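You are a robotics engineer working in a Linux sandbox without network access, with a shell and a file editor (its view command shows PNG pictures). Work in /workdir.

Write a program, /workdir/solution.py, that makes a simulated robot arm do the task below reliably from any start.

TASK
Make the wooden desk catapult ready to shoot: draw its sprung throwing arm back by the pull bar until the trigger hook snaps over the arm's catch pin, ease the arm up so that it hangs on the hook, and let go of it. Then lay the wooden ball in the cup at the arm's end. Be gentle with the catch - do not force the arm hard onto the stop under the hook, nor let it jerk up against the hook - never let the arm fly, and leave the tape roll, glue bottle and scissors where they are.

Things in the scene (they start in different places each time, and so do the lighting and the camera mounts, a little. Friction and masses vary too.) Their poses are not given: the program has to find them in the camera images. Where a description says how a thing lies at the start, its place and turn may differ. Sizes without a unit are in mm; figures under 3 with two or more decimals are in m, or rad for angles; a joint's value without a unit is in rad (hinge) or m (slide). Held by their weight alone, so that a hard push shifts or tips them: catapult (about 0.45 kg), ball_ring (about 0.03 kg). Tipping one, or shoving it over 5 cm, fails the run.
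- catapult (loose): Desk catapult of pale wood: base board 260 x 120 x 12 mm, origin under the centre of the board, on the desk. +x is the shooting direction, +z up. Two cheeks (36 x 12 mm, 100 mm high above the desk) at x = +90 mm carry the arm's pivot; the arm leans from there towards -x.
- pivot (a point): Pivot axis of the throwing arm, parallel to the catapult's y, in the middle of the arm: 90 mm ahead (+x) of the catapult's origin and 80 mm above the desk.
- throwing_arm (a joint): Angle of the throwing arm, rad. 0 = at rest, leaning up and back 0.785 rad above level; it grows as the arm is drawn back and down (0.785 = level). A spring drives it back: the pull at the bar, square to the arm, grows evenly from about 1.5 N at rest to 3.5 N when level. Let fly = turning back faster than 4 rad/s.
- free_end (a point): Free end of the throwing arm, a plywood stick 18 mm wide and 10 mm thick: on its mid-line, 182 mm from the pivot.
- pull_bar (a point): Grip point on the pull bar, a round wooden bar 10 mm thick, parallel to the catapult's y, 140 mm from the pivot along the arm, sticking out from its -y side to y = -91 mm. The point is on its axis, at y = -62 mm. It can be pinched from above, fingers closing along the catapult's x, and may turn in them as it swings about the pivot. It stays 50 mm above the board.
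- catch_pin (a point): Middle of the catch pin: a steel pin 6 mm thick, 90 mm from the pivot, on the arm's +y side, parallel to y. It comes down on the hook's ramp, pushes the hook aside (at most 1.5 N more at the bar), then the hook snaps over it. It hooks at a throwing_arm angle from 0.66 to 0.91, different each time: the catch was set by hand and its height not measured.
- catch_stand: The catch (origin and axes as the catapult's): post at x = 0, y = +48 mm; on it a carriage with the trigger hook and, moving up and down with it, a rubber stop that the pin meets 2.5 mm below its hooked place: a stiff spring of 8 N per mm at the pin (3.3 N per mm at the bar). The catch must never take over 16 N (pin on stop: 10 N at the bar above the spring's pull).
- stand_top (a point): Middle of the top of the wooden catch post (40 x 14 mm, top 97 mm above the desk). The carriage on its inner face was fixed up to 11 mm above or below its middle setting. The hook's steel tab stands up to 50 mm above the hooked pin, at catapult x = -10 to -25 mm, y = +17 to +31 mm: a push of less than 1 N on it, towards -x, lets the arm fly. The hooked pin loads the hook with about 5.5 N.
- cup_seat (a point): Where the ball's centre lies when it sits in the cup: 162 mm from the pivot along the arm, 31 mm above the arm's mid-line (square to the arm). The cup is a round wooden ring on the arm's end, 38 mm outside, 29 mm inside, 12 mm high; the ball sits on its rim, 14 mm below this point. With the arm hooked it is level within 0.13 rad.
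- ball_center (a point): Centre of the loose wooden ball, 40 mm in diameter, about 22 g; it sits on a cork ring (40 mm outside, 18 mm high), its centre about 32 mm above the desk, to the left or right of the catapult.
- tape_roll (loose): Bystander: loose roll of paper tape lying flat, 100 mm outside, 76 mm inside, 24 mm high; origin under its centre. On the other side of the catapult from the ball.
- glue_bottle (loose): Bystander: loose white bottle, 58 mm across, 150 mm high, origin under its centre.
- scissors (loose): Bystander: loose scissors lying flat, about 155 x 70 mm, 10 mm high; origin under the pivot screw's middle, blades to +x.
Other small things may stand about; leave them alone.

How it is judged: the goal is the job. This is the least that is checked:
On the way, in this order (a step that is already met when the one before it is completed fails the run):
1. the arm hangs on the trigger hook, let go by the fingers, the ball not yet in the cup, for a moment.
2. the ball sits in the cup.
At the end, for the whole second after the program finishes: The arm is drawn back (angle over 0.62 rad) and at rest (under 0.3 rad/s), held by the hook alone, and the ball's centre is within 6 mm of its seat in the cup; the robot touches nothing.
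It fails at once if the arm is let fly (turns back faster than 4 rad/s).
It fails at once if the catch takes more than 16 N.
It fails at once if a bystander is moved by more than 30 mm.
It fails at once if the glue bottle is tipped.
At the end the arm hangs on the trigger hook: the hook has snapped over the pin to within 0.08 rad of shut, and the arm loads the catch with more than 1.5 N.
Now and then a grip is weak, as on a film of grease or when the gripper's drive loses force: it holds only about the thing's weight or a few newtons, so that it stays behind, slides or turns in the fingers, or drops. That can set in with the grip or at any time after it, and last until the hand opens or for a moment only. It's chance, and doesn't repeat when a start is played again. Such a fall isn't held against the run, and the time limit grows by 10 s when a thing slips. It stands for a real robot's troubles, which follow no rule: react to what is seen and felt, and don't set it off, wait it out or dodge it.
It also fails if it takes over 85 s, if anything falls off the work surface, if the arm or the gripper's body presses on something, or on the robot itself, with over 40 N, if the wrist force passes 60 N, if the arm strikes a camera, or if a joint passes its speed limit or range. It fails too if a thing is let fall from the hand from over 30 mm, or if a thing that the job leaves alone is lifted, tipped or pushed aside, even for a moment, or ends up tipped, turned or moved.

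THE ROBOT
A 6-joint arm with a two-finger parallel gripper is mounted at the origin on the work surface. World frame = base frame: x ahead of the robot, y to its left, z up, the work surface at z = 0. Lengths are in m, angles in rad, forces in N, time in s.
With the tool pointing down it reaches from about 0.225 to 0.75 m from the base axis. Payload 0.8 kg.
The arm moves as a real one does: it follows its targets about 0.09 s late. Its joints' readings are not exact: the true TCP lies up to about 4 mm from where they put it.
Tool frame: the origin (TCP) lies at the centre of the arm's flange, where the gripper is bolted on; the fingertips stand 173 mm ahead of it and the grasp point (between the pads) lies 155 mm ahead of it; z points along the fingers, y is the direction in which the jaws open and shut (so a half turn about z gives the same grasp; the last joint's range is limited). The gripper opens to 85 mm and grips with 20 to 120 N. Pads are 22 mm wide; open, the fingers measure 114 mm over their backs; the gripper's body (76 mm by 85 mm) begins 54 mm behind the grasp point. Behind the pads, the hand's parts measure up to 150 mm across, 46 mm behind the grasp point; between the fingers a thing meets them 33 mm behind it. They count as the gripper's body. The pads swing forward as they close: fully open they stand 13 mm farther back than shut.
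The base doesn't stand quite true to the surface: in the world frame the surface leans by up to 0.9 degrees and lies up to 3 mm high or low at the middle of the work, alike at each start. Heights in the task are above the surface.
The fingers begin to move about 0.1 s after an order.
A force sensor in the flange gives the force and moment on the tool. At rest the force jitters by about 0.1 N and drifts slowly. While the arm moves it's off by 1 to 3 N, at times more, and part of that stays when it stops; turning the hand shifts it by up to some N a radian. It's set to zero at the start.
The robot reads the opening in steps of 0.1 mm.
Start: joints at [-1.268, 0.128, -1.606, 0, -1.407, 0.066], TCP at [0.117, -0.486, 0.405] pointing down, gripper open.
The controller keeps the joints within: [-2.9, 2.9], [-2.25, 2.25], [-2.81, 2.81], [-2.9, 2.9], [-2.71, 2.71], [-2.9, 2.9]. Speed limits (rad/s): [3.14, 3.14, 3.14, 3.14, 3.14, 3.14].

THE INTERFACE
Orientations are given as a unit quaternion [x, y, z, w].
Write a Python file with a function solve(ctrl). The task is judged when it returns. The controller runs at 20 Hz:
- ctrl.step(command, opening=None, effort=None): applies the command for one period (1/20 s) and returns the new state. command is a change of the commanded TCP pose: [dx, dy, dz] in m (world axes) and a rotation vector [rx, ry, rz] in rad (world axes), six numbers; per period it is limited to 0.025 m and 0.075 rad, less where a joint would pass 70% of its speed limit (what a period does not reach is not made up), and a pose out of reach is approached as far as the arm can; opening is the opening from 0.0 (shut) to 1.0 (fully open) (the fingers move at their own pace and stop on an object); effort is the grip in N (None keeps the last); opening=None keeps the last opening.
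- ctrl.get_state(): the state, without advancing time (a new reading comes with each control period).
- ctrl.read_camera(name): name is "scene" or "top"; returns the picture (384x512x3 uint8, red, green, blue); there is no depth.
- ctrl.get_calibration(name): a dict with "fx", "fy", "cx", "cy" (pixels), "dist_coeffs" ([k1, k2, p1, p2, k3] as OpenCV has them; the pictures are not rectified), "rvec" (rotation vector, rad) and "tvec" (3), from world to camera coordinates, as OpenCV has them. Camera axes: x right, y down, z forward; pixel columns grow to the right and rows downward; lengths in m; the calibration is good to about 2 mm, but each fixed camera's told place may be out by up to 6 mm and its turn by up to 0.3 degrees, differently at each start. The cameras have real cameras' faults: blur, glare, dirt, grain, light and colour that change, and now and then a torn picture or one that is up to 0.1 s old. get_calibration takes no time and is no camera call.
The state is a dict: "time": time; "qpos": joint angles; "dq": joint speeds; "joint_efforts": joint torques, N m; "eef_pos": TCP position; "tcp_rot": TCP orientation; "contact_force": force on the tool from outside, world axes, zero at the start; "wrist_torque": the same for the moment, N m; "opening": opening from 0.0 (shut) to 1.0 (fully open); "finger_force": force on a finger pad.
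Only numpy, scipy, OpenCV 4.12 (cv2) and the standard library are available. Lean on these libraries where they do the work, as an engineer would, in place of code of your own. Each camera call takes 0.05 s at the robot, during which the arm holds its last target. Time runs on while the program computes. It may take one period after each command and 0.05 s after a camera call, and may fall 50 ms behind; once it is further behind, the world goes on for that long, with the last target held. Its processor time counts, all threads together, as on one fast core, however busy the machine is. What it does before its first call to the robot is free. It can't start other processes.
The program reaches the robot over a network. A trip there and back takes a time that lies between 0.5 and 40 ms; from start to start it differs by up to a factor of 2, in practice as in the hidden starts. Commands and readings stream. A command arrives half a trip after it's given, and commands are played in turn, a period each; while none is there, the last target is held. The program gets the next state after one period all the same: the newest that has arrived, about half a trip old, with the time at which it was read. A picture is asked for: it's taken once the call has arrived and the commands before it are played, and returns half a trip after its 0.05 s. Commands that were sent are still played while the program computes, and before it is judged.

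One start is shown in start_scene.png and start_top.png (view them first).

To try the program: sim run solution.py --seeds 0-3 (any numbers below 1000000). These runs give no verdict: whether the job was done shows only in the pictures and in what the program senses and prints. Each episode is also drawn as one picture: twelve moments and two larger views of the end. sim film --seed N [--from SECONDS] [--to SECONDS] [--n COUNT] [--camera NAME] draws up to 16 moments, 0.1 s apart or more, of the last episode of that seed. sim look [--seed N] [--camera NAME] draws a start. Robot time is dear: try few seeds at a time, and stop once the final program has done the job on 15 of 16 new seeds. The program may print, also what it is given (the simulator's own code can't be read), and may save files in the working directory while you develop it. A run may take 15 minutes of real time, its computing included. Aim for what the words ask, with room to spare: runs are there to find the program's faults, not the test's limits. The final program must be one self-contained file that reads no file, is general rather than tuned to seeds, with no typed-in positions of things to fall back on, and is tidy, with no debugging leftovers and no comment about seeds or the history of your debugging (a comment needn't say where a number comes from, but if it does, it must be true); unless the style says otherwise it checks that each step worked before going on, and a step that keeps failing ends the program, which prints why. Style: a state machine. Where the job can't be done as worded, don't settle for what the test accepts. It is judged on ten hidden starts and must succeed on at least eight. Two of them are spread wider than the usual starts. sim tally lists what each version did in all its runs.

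View /workdir/start_scene.png

View /workdir/start_top.png

```bash
cd /workdir; ls -la; sim --help; sim run --help; sim look --help; sim film --help; nproc; python3 -c "import cv2,scipy,numpy;print(cv2.__version__,scipy.__version__,numpy.__version__)"; python3 -c "import matplotlib"
```

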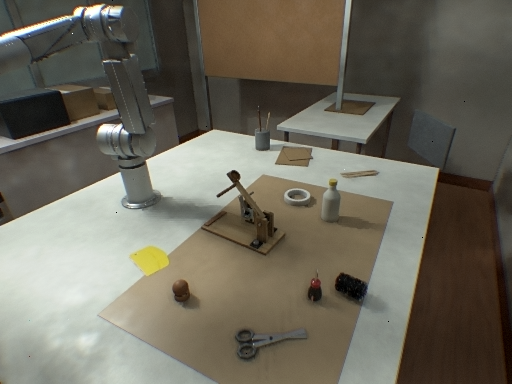

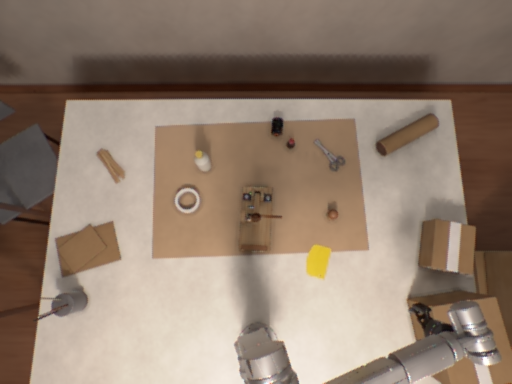

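```text
total 440
drwxr-xr-x  3 agent agent   4096 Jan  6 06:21 .
drwxr-xr-x 23 root  root    4096 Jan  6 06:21 ..
drwxr-xr-x  2 agent agent   4096 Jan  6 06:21 pics
-rw-r--r--  1 agent agent 256245 Jan  1  1970 start_scene.png
-rw-r--r--  1 agent agent 178232 Jan  1  1970 start_top.png
usage: sim [-h] {run,look,film,tally} ...

positional arguments:
  {run,look,film,tally}

options:
  -h, --help            show this help message and exit
usage: sim run [-h] [--seeds SEEDS] [--film] program

positional arguments:
  program

options:
  -h, --help     show this help message and exit
  --seeds SEEDS
  --film
usage: sim look [-h] [--seed SEED] [--camera CAMERA]

options:
  -h, --help       show this help message and exit
  --seed SEED
  --camera CAMERA
usage: sim film [-h] [--seed SEED] [--from START] [--to STOP] [--n N]
                [--camera CAMERA]

options:
  -h, --help       show this help message and exit
  --seed SEED
  --from START
  --to STOP
  --n N
  --camera CAMERA
4
4.12.0 1.16.1 2.3.5
Traceback (most recent call last):
  File "<string>", line 1, in <module>
    import matplotlib
ModuleNotFoundError: No module named 'matplotlib'
```

```bash
cd /workdir; ls pics; for s in 0 1 2; do sim look --seed $s; done; ls -la pics; sim tally
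```

```text
picture: /workdir/pics/look_1.png
picture: /workdir/pics/look_2.png
picture: /workdir/pics/look_3.png
total 880
drwxr-xr-x 2 agent agent   4096 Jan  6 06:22 .
drwxr-xr-x 3 agent agent   4096 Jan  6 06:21 ..
-rw-r--r-- 1 agent agent 376369 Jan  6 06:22 look_1.png
-rw-r--r-- 1 agent agent 255617 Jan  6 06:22 look_2.png
-rw-r--r-- 1 agent agent 255244 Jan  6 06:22 look_3.png
no runs yet
```

View /workdir/pics/look_1.png

View /workdir/pics/look_2.png

View /workdir/pics/look_3.png

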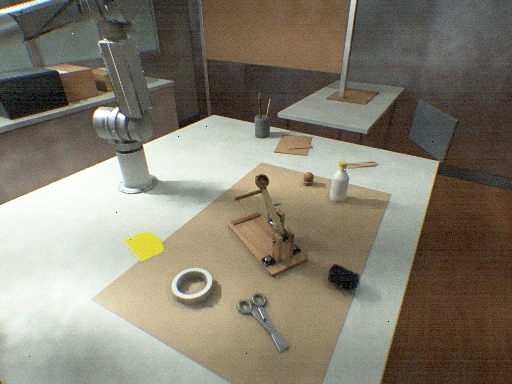

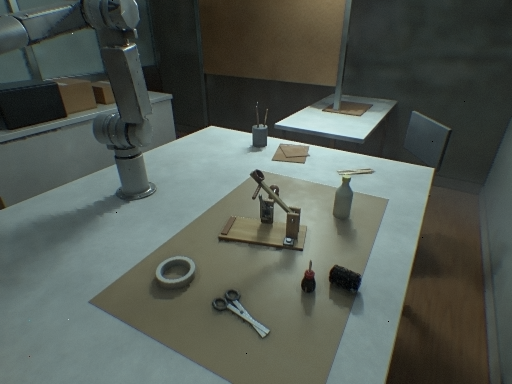

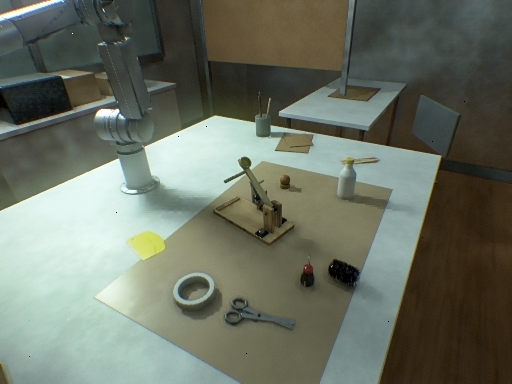

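```bash
cd /workdir; mkdir -p data; cat > cap.py <<'E'
import numpy as np, pickle, os, time
def solve(ctrl):
    d={'state':ctrl.get_state()}
    for c in ('scene','top'):
        d['cal_'+c]=ctrl.get_calibration(c)
        d[c]=[]
    for i in range(6):
        for c in ('scene','top'):
            d[c].append(ctrl.read_camera(c))
    n=len(os.listdir('data'))
    pickle.dump(d,open('data/d%03d.pkl'%n,'wb'))
    print(n, ctrl.get_state()['time'])
    if n<2: print(d['state'],d['cal_scene'],d['cal_top'])
E
time sim run cap.py --seeds 0-3; ls data
```

```text
seed 0: ran (2.24 s)
  peaks (forces smoothed over 0.04 s; joint_speed as a share of its limit): {'wrist_N': 0.02, 'joint_speed': 0.0}
  printed:
    1 0.9333
    {'time': 0.0, 'qpos': array([-1.26831147e+00,  1.28224884e-01, -1.60641362e+00,  1.38942655e-04,
           -1.40698586e+00,  6.58830225e-02]), 'dq': array([ 5.78751251e-04, -5.99909357e-04, -1.06344778e-03, -3.88933058e-04,
           -7.09232552e-04,  9.59207280e-05]), 'joint_efforts': array([  0.13380258, -17.68116759,  13.86194237,  -0.57521641,
            -0.03656582,   0.02684477]), 'eef_pos': array([ 0.11729732, -0.48606086,  0.40466151]), 'tcp_rot': array([ 7.85675786e-01, -6.18638468e-01,  2.57024049e-05, -6.54875959e-05]), 'contact_force': array([0., 0., 0.]), 'wrist_torque': array([-5.27534160e-05, -7.42257416e-04,  4.48999230e-04]), 'finger_force': 0.0, 'opening': 1.0003278688524588} {'fx': 309.78400000000005, 'fy': 309.36, 'cx': 262.17199999999997, 'cy': 195.292, 'dist_coeffs': array([0., 0., 0., 0., 0.]), 'rvec': array([ 2.07302336,  0.56699107, -0.31883201]), 'tvec': array([-0.48916899, -0.03473417,  1.22880667])} {'fx': 314.064, 'fy': 313.624, 'cx': 254.132, 'cy': 191.652, 'dist_coeffs': array([-0.05533,  0.06123, -0.00026,  0.00124, -0.02078]), 'rvec': array([ 2.07944114, -2.12901513,  0.24645876]), 'tvec': array([6.00155909e-04, 5.98002784e-01, 1.15321046e+00])}
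seed 1: ran (2.23 s)
  peaks (forces smoothed over 0.04 s; joint_speed as a share of its limit): {'wrist_N': 0.02, 'joint_speed': 0.0}
  printed:
    2 0.925
seed 2: ran (2.2 s)
  peaks (forces smoothed over 0.04 s; joint_speed as a share of its limit): {'wrist_N': 0.02, 'joint_speed': 0.0}
  printed:
    0 0.8917
    {'time': 0.0, 'qpos': array([-1.26829290e+00,  1.28232409e-01, -1.60641956e+00,  1.38204512e-04,
           -1.40699224e+00,  6.59103098e-02]), 'dq': array([-0.00036672, -0.00075846,  0.00083316,  0.00051109,  0.00095849,
           -0.00075582]), 'joint_efforts': array([  0.13404348, -17.82821156,  13.85932178,  -0.57655323,
            -0.03048109,  -0.04828251]), 'eef_pos': array([ 0.11730601, -0.4860579 ,  0.40465509]), 'tcp_rot': array([ 7.85673126e-01, -6.18641846e-01,  1.73111297e-05, -7.08022277e-05]), 'contact_force': array([0., 0., 0.]), 'wrist_torque': array([-0.00013207,  0.00124985,  0.00094251]), 'finger_force': 0.0, 'opening': 1.0003278688524588} {'fx': 309.78400000000005, 'fy': 309.36, 'cx': 262.17199999999997, 'cy': 195.292, 'dist_coeffs': array([0., 0., 0., 0., 0.]), 'rvec': array([ 2.07565208,  0.56135134, -0.34731282]), 'tvec': array([-0.48741896, -0.03929742,  1.23420665])} {'fx': 314.064, 'fy': 313.624, 'cx': 254.132, 'cy': 191.652, 'dist_coeffs': array([-0.05533,  0.06123, -0.00026,  0.00124, -0.02078]), 'rvec': array([ 2.00619617, -2.20479313,  0.2656017 ]), 'tvec': array([0.04391509, 0.60014726, 1.1784856 ])}
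seed 3: ran (2.23 s)
  peaks (forces smoothed over 0.04 s; joint_speed as a share of its limit): {'wrist_N': 0.02, 'joint_speed': 0.0}
  printed:
    3 0.925
4 run
d000.pkl
d001.pkl
d002.pkl
d003.pkl

real	0m23.820s
user	0m0.063s
sys	0m0.031s
```

```bash
cd /workdir; mv data/d001.pkl data/s000.pkl; mv data/d002.pkl data/s001.pkl; mv data/d000.pkl data/s002.pkl; mv data/d003.pkl data/s003.pkl
cat > cap.py <<'E'
import numpy as np, pickle, os, time
def solve(ctrl):
    d={'state':ctrl.get_state()}
    for c in ('scene','top'):
        d['cal_'+c]=ctrl.get_calibration(c)
        d[c]=[]
    for i in range(6):
        for c in ('scene','top'):
            d[c].append(ctrl.read_camera(c))
    n=int(abs(d['cal_top']['tvec'][1])*1e9)
    pickle.dump(d,open('data/k%d.pkl'%n,'wb'))
    print('k%d'%n)
E
sim run cap.py --seeds 4-19 > o.txt; python3 - <<'E'
import re,os
t=open('o.txt').read()
for s,k in re.findall(r'seed (\d+): ran.*?(k\d+)\n',t,re.S):
    os.rename(f'data/{k}.pkl','data/s%03d.pkl'%int(s))
E
ls data
cat > util.py <<'E'
import numpy as np, pickle, cv2
def load(s): return pickle.load(open('data/s%03d.pkl'%s,'rb'))
def med(d,c): return np.median(np.array(d[c]),0).astype(np.uint8)
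def K(cal): return np.array([[cal['fx'],0,cal['cx']],[0,cal['fy'],cal['cy']],[0,0,1]])
def proj(cal,P): return cv2.projectPoints(np.asarray(P,float).reshape(-1,3),cal['rvec'],cal['tvec'],K(cal),cal['dist_coeffs'])[0].reshape(-1,2)
def grid(ims,n):
    while len(ims)%n: ims.append(np.zeros_like(ims[0]))
    return np.vstack([np.hstack(ims[i:i+n]) for i in range(0,len(ims),n)])
def save(n,im): cv2.imwrite(n,im[...,::-1])
E
python3 - <<'E'
from util import *
save('a.png',grid([cv2.resize(med(load(s),'top')[100:290,130:390],None,fx=1.5,fy=1.5,interpolation=cv2.INTER_CUBIC) for s in range(20)],4))
save('b.png',grid([cv2.resize(med(load(s),'scene')[140:350,120:400],None,fx=1.4,fy=1.4,interpolation=cv2.INTER_CUBIC) for s in range(20)],4))
for c in ('top','scene'):
  cal=load(0)['cal_'+c]; R=cv2.Rodrigues(cal['rvec'])[0]; print(-R.T@cal['tvec'])
E
```

View /workdir/a.png

View /workdir/b.png

```text
s000.pkl
s001.pkl
s002.pkl
s003.pkl
s004.pkl
s005.pkl
s006.pkl
s007.pkl
s008.pkl
s009.pkl
s010.pkl
s011.pkl
s012.pkl
s013.pkl
s014.pkl
s015.pkl
s016.pkl
s017.pkl
s018.pkl
s019.pkl
[ 0.3235835  -0.00223107  1.25809014]
[ 0.96362606 -0.65873465  0.622858  ]
```

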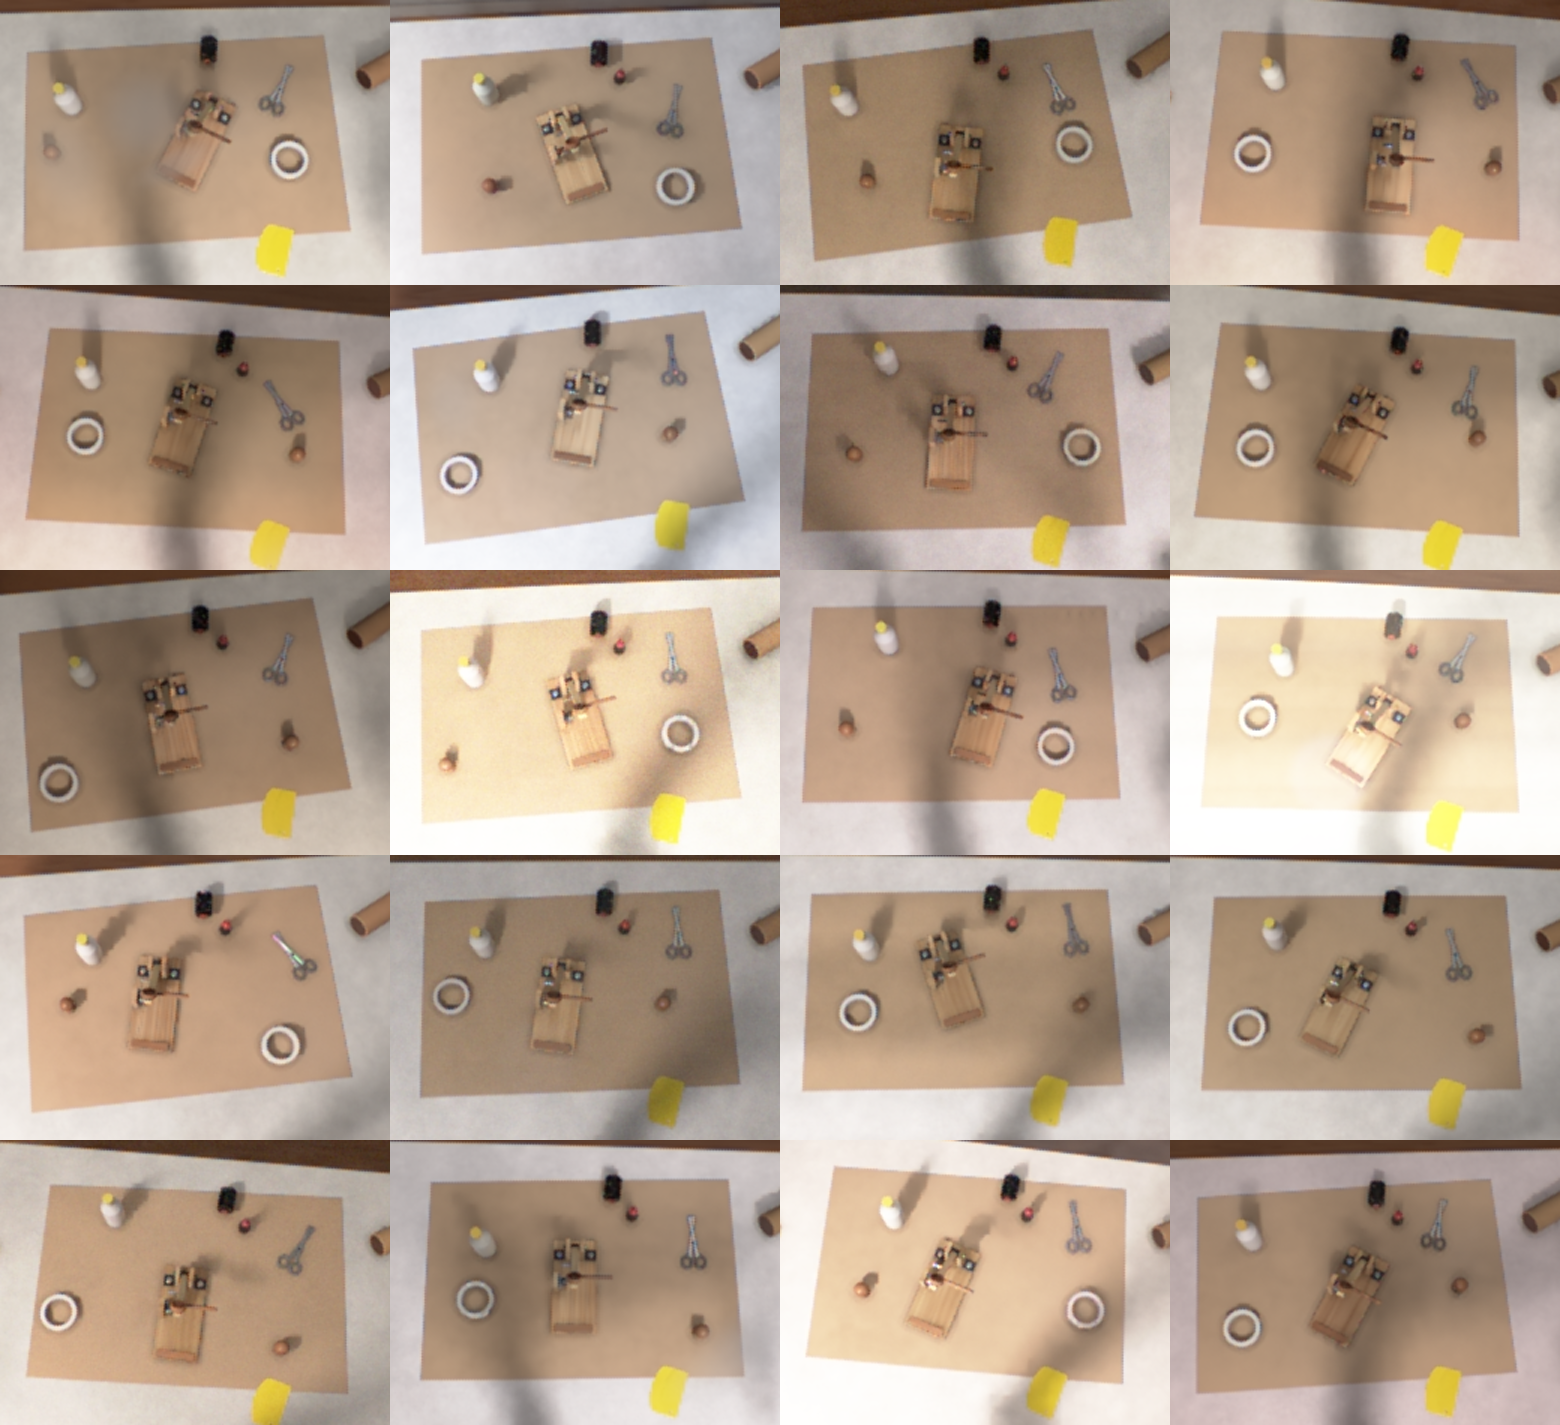

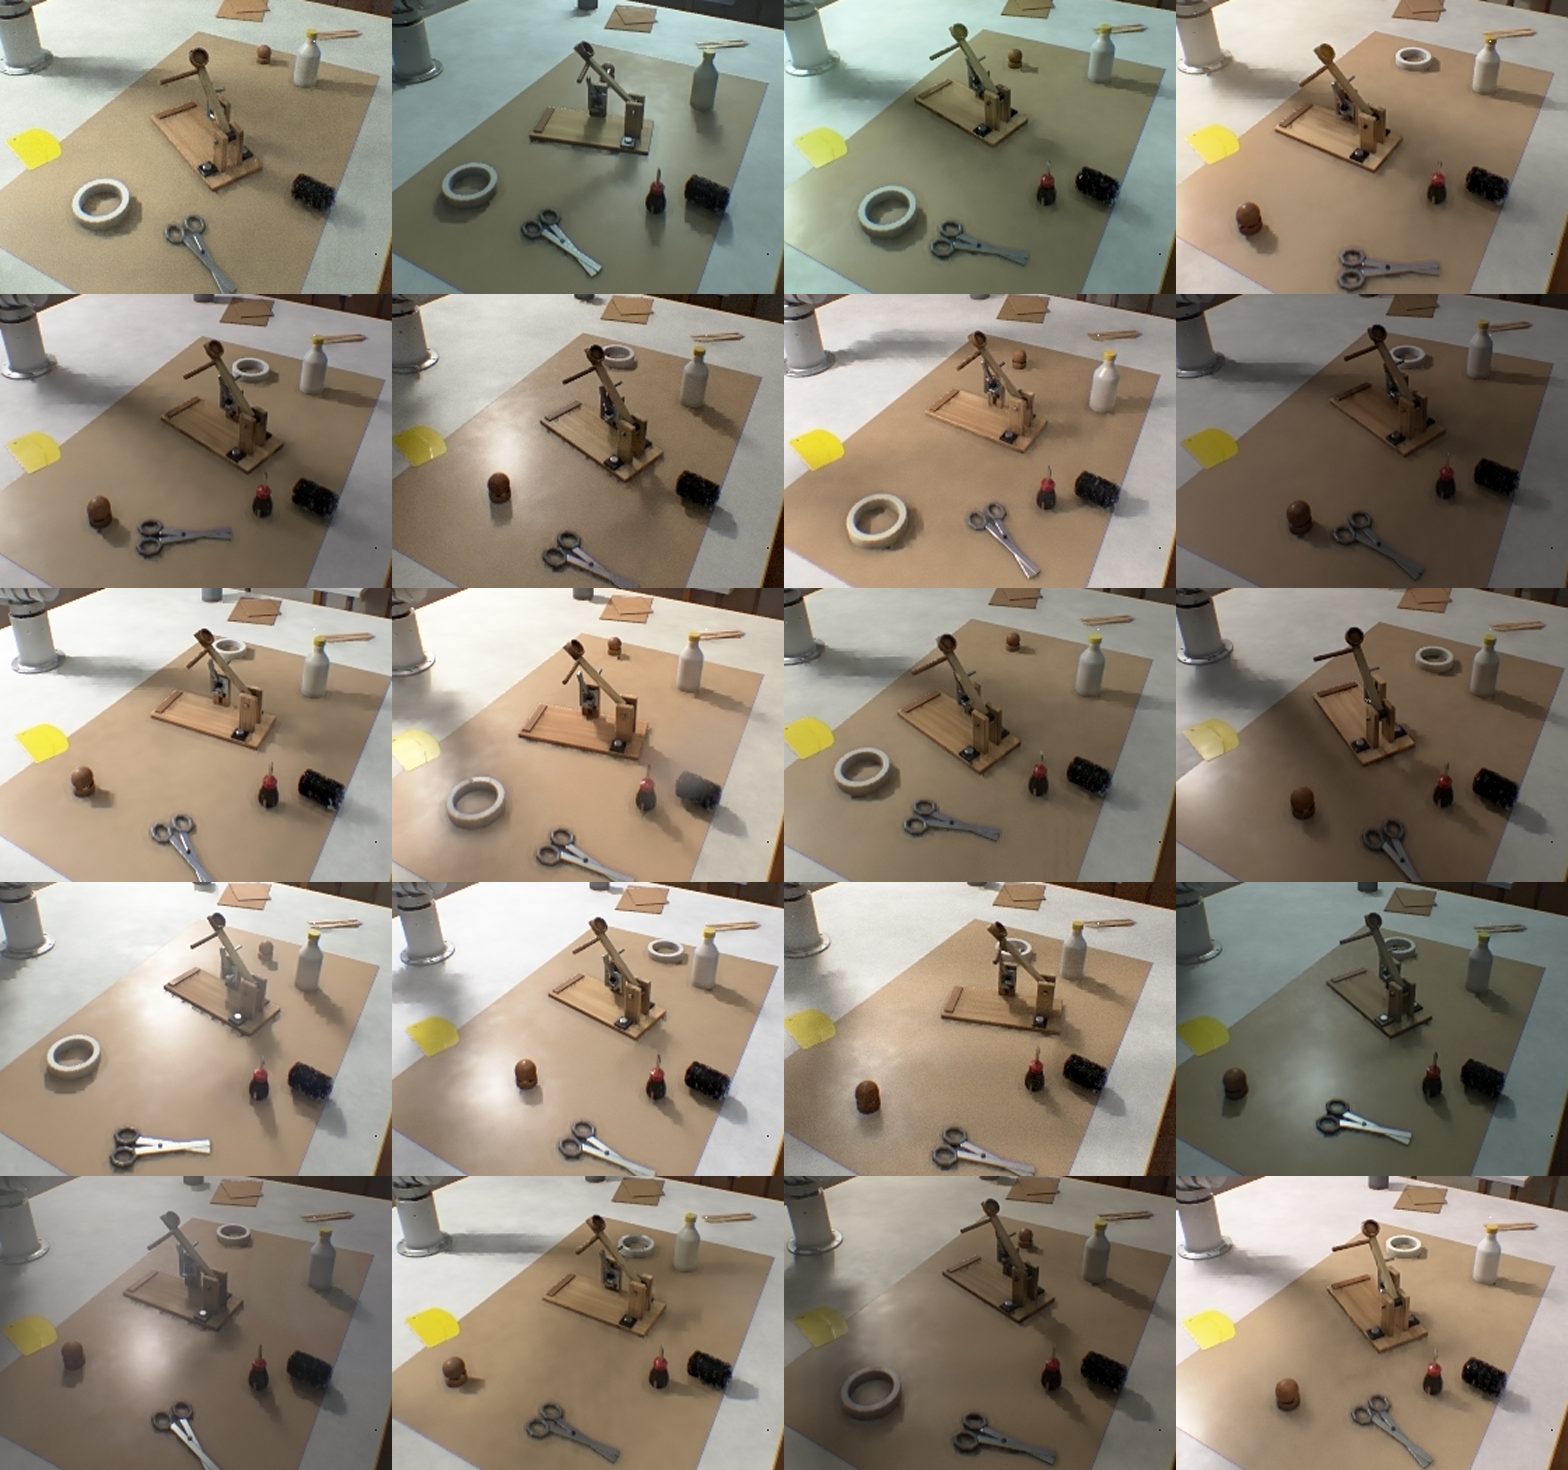

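```bash
cd /workdir; python3 - <<'E'
from util import *
def m(s,c): return np.mean(load(s)[c],0).astype(np.uint8)
save('a.png',grid([cv2.resize(m(s,'top')[160:265,215:305],None,fx=6,fy=6,interpolation=cv2.INTER_CUBIC) for s in (3,5,8,12,17,18)],3))
save('b.png',grid([cv2.resize(m(s,'scene')[145:275,200:320],None,fx=5,fy=5,interpolation=cv2.INTER_CUBIC) for s in (3,6,8,9,13,19)],3))
E
```

View /workdir/a.png

View /workdir/b.png

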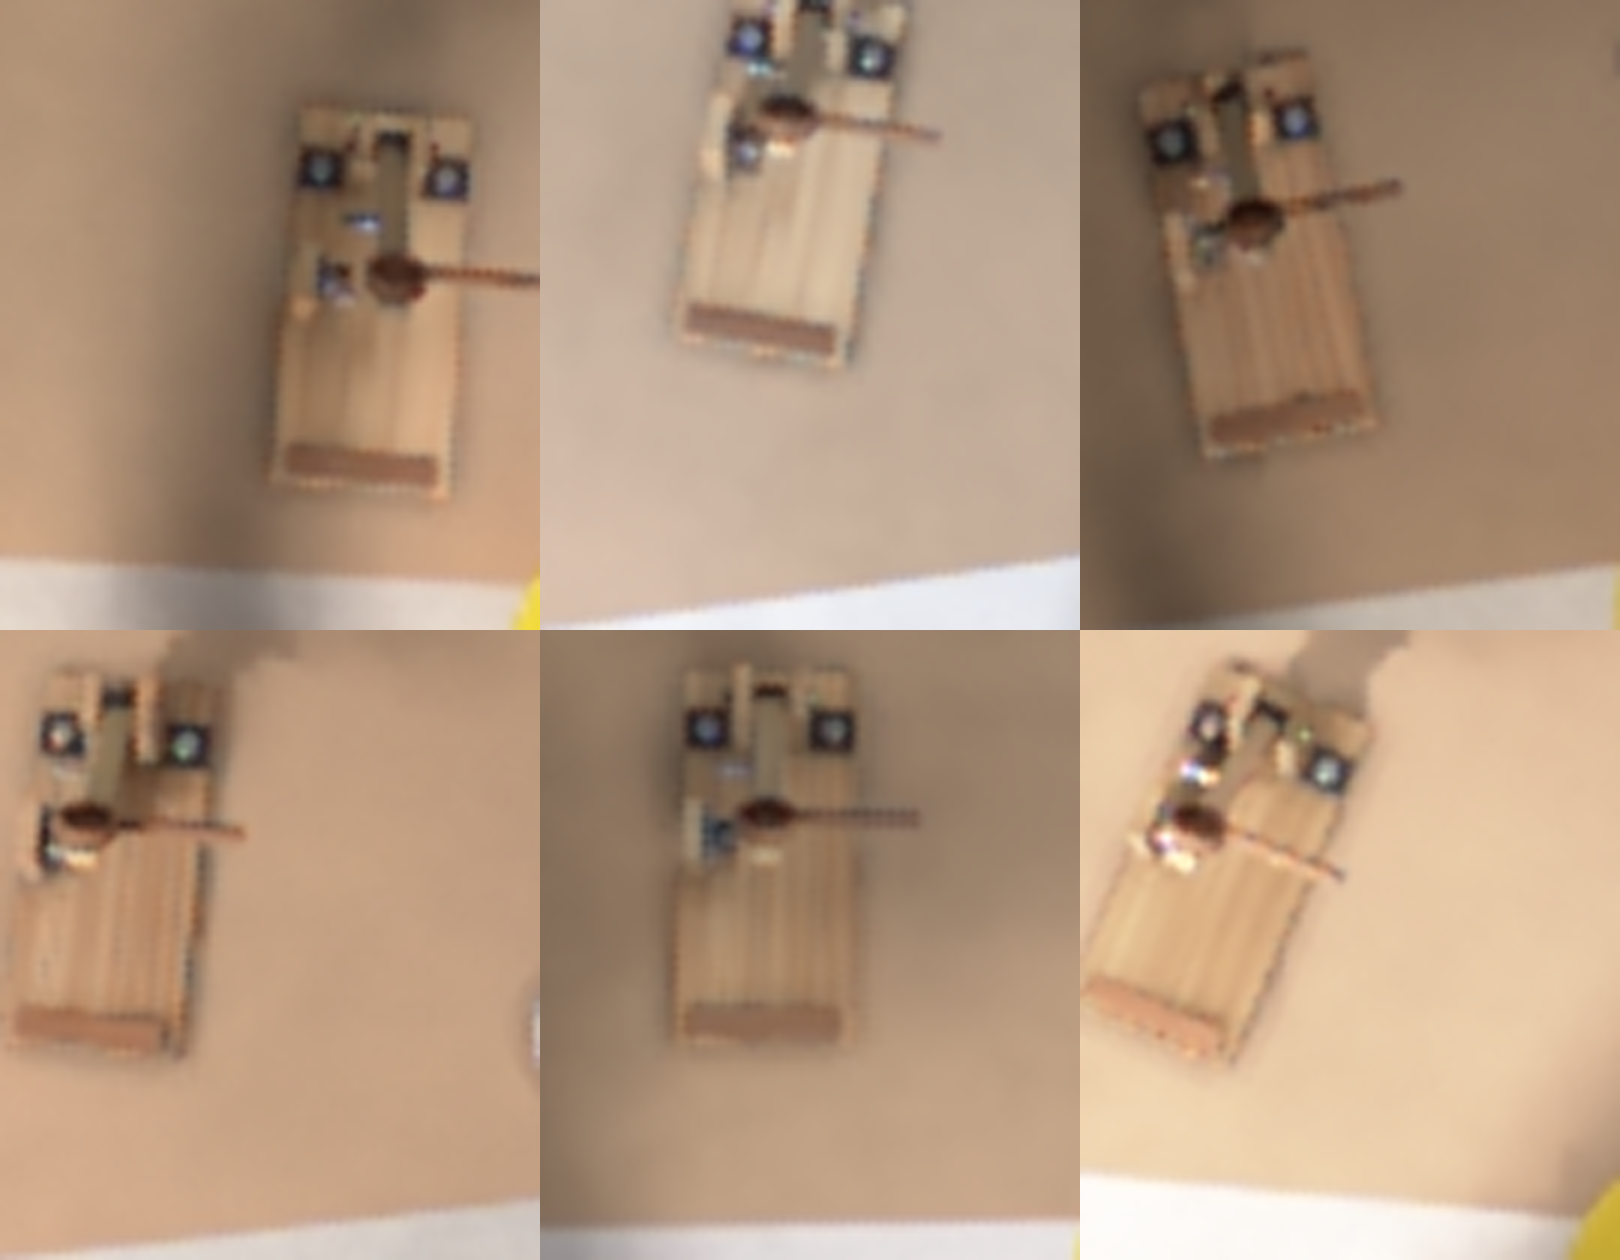

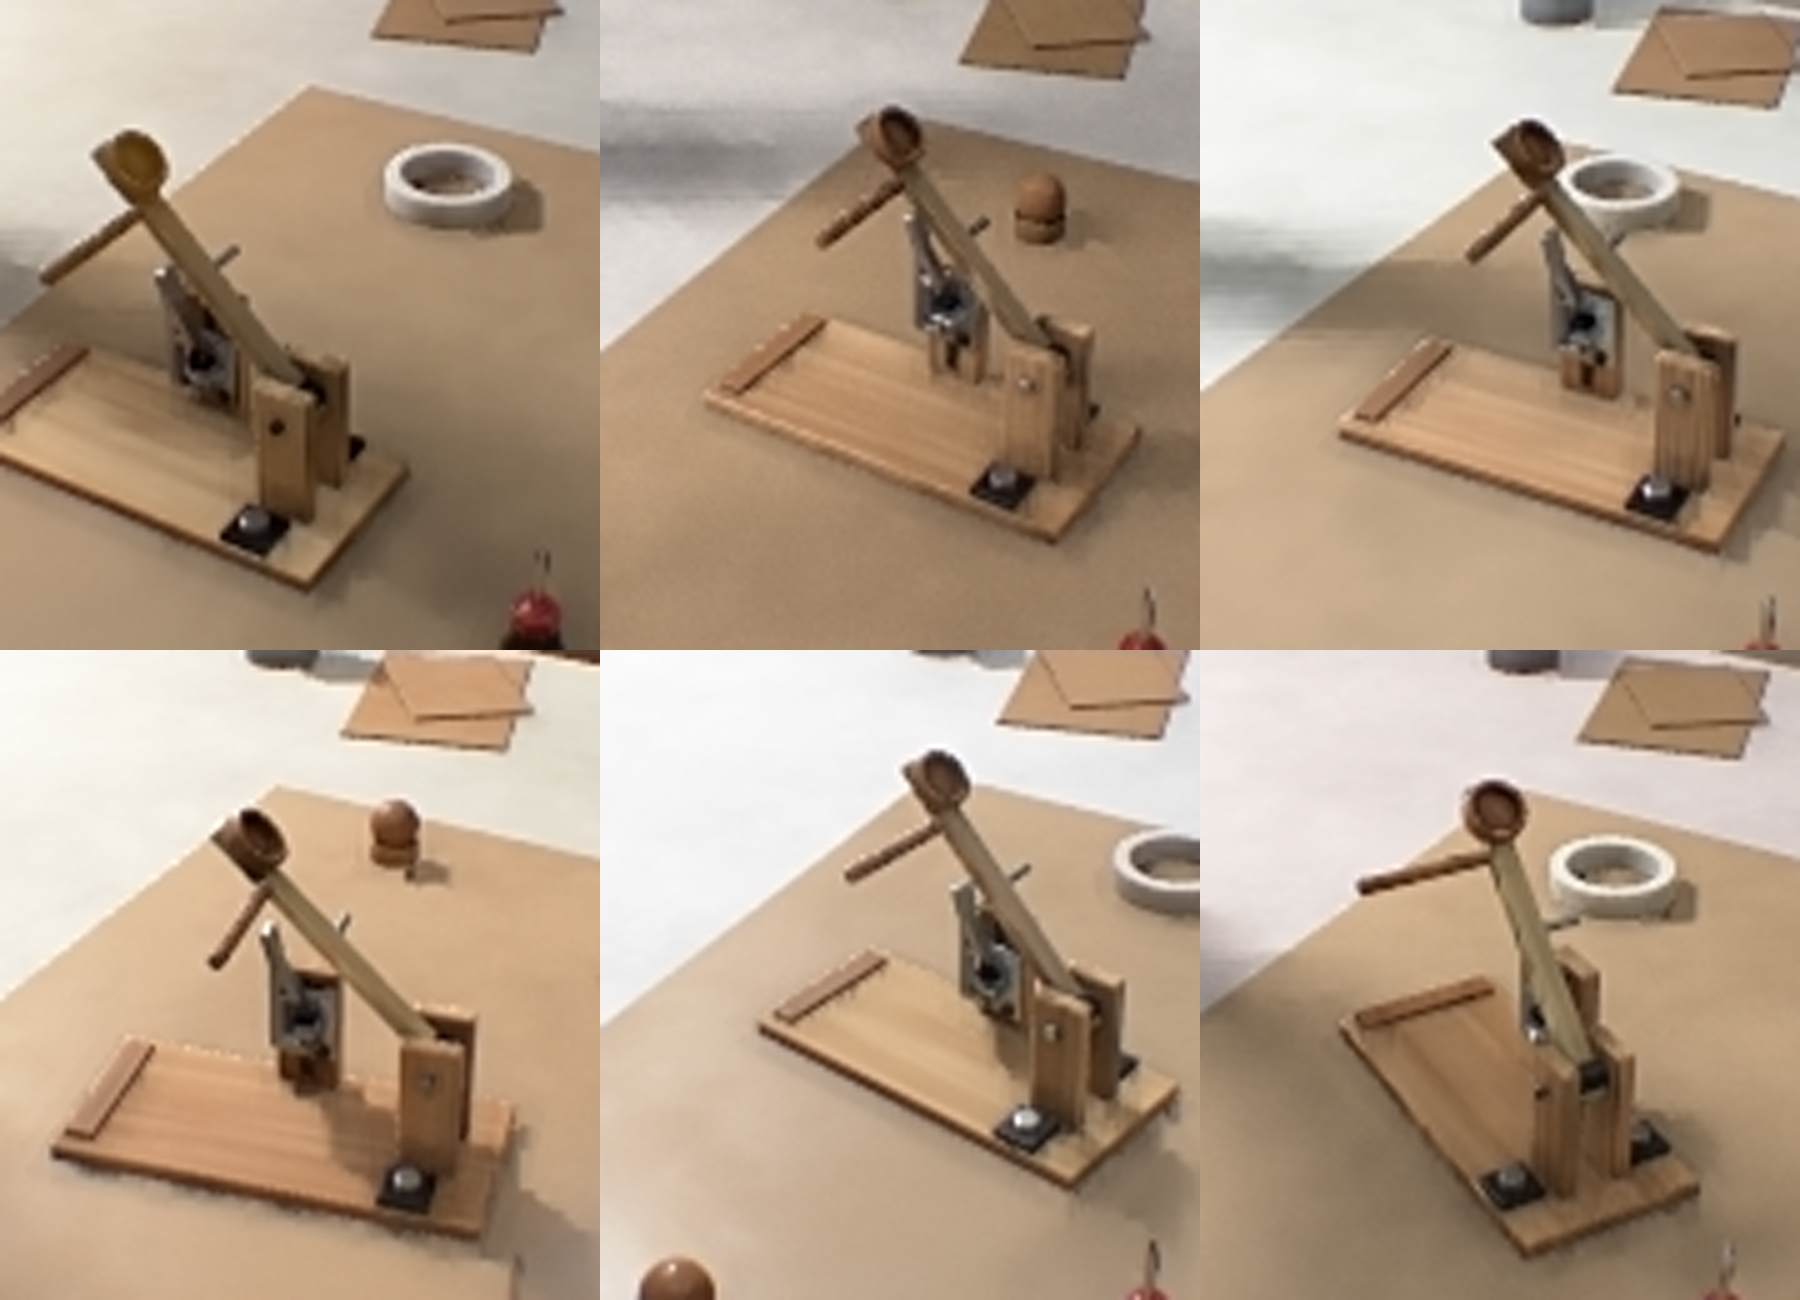

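```bash
cd /workdir; cat > p1.py <<'E'
from util import *
import time
def rect(im,cal,xs,ys,z,pose=(0,0,0)):
    X,Y=np.meshgrid(xs,ys,indexing='ij')
    c,s=np.cos(pose[2]),np.sin(pose[2])
    P=np.stack([pose[0]+c*X-s*Y,pose[1]+s*X+c*Y,np.full_like(X,z)],-1)
    uv=proj(cal,P).reshape(*X.shape,2).astype(np.float32)
    return cv2.remap(im,uv,None,cv2.INTER_CUBIC)
def coarse(d):
    im=np.median(d['top'],0).astype(np.float32)
    g=np.log(im.mean(2)+5)
    h=cv2.GaussianBlur(g,(0,0),.7)-cv2.GaussianBlur(g,(0,0),4)
    xs=np.arange(.15,.85,.003);ys=np.arange(-.45,.45,.003)
    r=rect(h,d['cal_top'],xs,ys,.014)
    t=np.arange(-50,51)*.003
    X,Y=np.meshgrid(t,t,indexing='ij')
    best=[]
    for yaw in np.radians(np.arange(-180,180,3)):
        c,s=np.cos(yaw),np.sin(yaw)
        x,y=c*X+s*Y,-s*X+c*Y
        T=np.zeros_like(x,np.float32)
        T[(abs(x-.085)<.013)&(abs(abs(y)-.042)<.013)]=-1
        T[np.hypot(x-.085,abs(y)-.042)<.006]=0
        T[(abs(x+.115)<.01)&(abs(y)<.05)]=-.4
        T=cv2.GaussianBlur(T,(0,0),1)-cv2.GaussianBlur(T,(0,0),5)
        m=cv2.matchTemplate(r,T,cv2.TM_CCORR)
        _,v,_,l=cv2.minMaxLoc(m)
        best.append((v,xs[l[1]+50],ys[l[0]+50],yaw))
    return max(best)
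if __name__=='__main__':
    ims=[];P=[]
    for s in range(20):
        d=load(s);b=coarse(d);print(s,np.round(b,3));P.append(b[1:])
        ims.append(rect(np.mean(d['top'],0).astype(np.float32),d['cal_top'],np.arange(.15,-.15,-.001),np.arange(.1,-.1,-.001),.014,b[1:]))
    save('a.png',np.clip(grid(ims+[np.mean(ims,0)],7),0,255).astype(np.uint8))
    np.save('coarse.npy',P)
E
python3 p1.py
```

View /workdir/a.png

```text
0 [23.181  0.633 -0.138  0.995]
1 [2.7474e+01 5.6700e-01 1.8000e-02 3.1400e-01]
2 [ 3.3373e+01  5.2200e-01  2.4000e-02 -2.0900e-01]
3 [32.873  0.525 -0.087  0.   ]
4 [ 3.2486e+01  6.0300e-01  1.8000e-02 -2.0900e-01]
5 [ 3.2853e+01  6.1800e-01 -2.4000e-02 -2.6200e-01]
6 [2.4833e+01 5.6100e-01 2.4000e-02 0.0000e+00]
7 [ 3.1361e+01  5.7900e-01  1.8000e-02 -3.6700e-01]
8 [2.9156e+01 5.7300e-01 2.1000e-02 1.0500e-01]
9 [ 2.465e+01  5.910e-01 -9.000e-03  2.090e-01]
10 [21.896  0.699 -0.087 -0.105]
11 [18.695  0.531 -0.024 -0.524]
12 [22.679  0.585  0.072 -0.105]
13 [21.558  0.573  0.051 -0.105]
14 [24.054  0.624  0.042  0.314]
15 [23.426  0.672  0.123 -2.147]
16 [2.4534e+01 5.2200e-01 1.2000e-02 0.0000e+00]
17 [3.2713e+01 5.7300e-01 2.4000e-02 0.0000e+00]
18 [23.855  0.576  0.     1.1  ]
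19 [ 2.0632e+01  5.7300e-01  1.5000e-02 -5.2400e-01]
```

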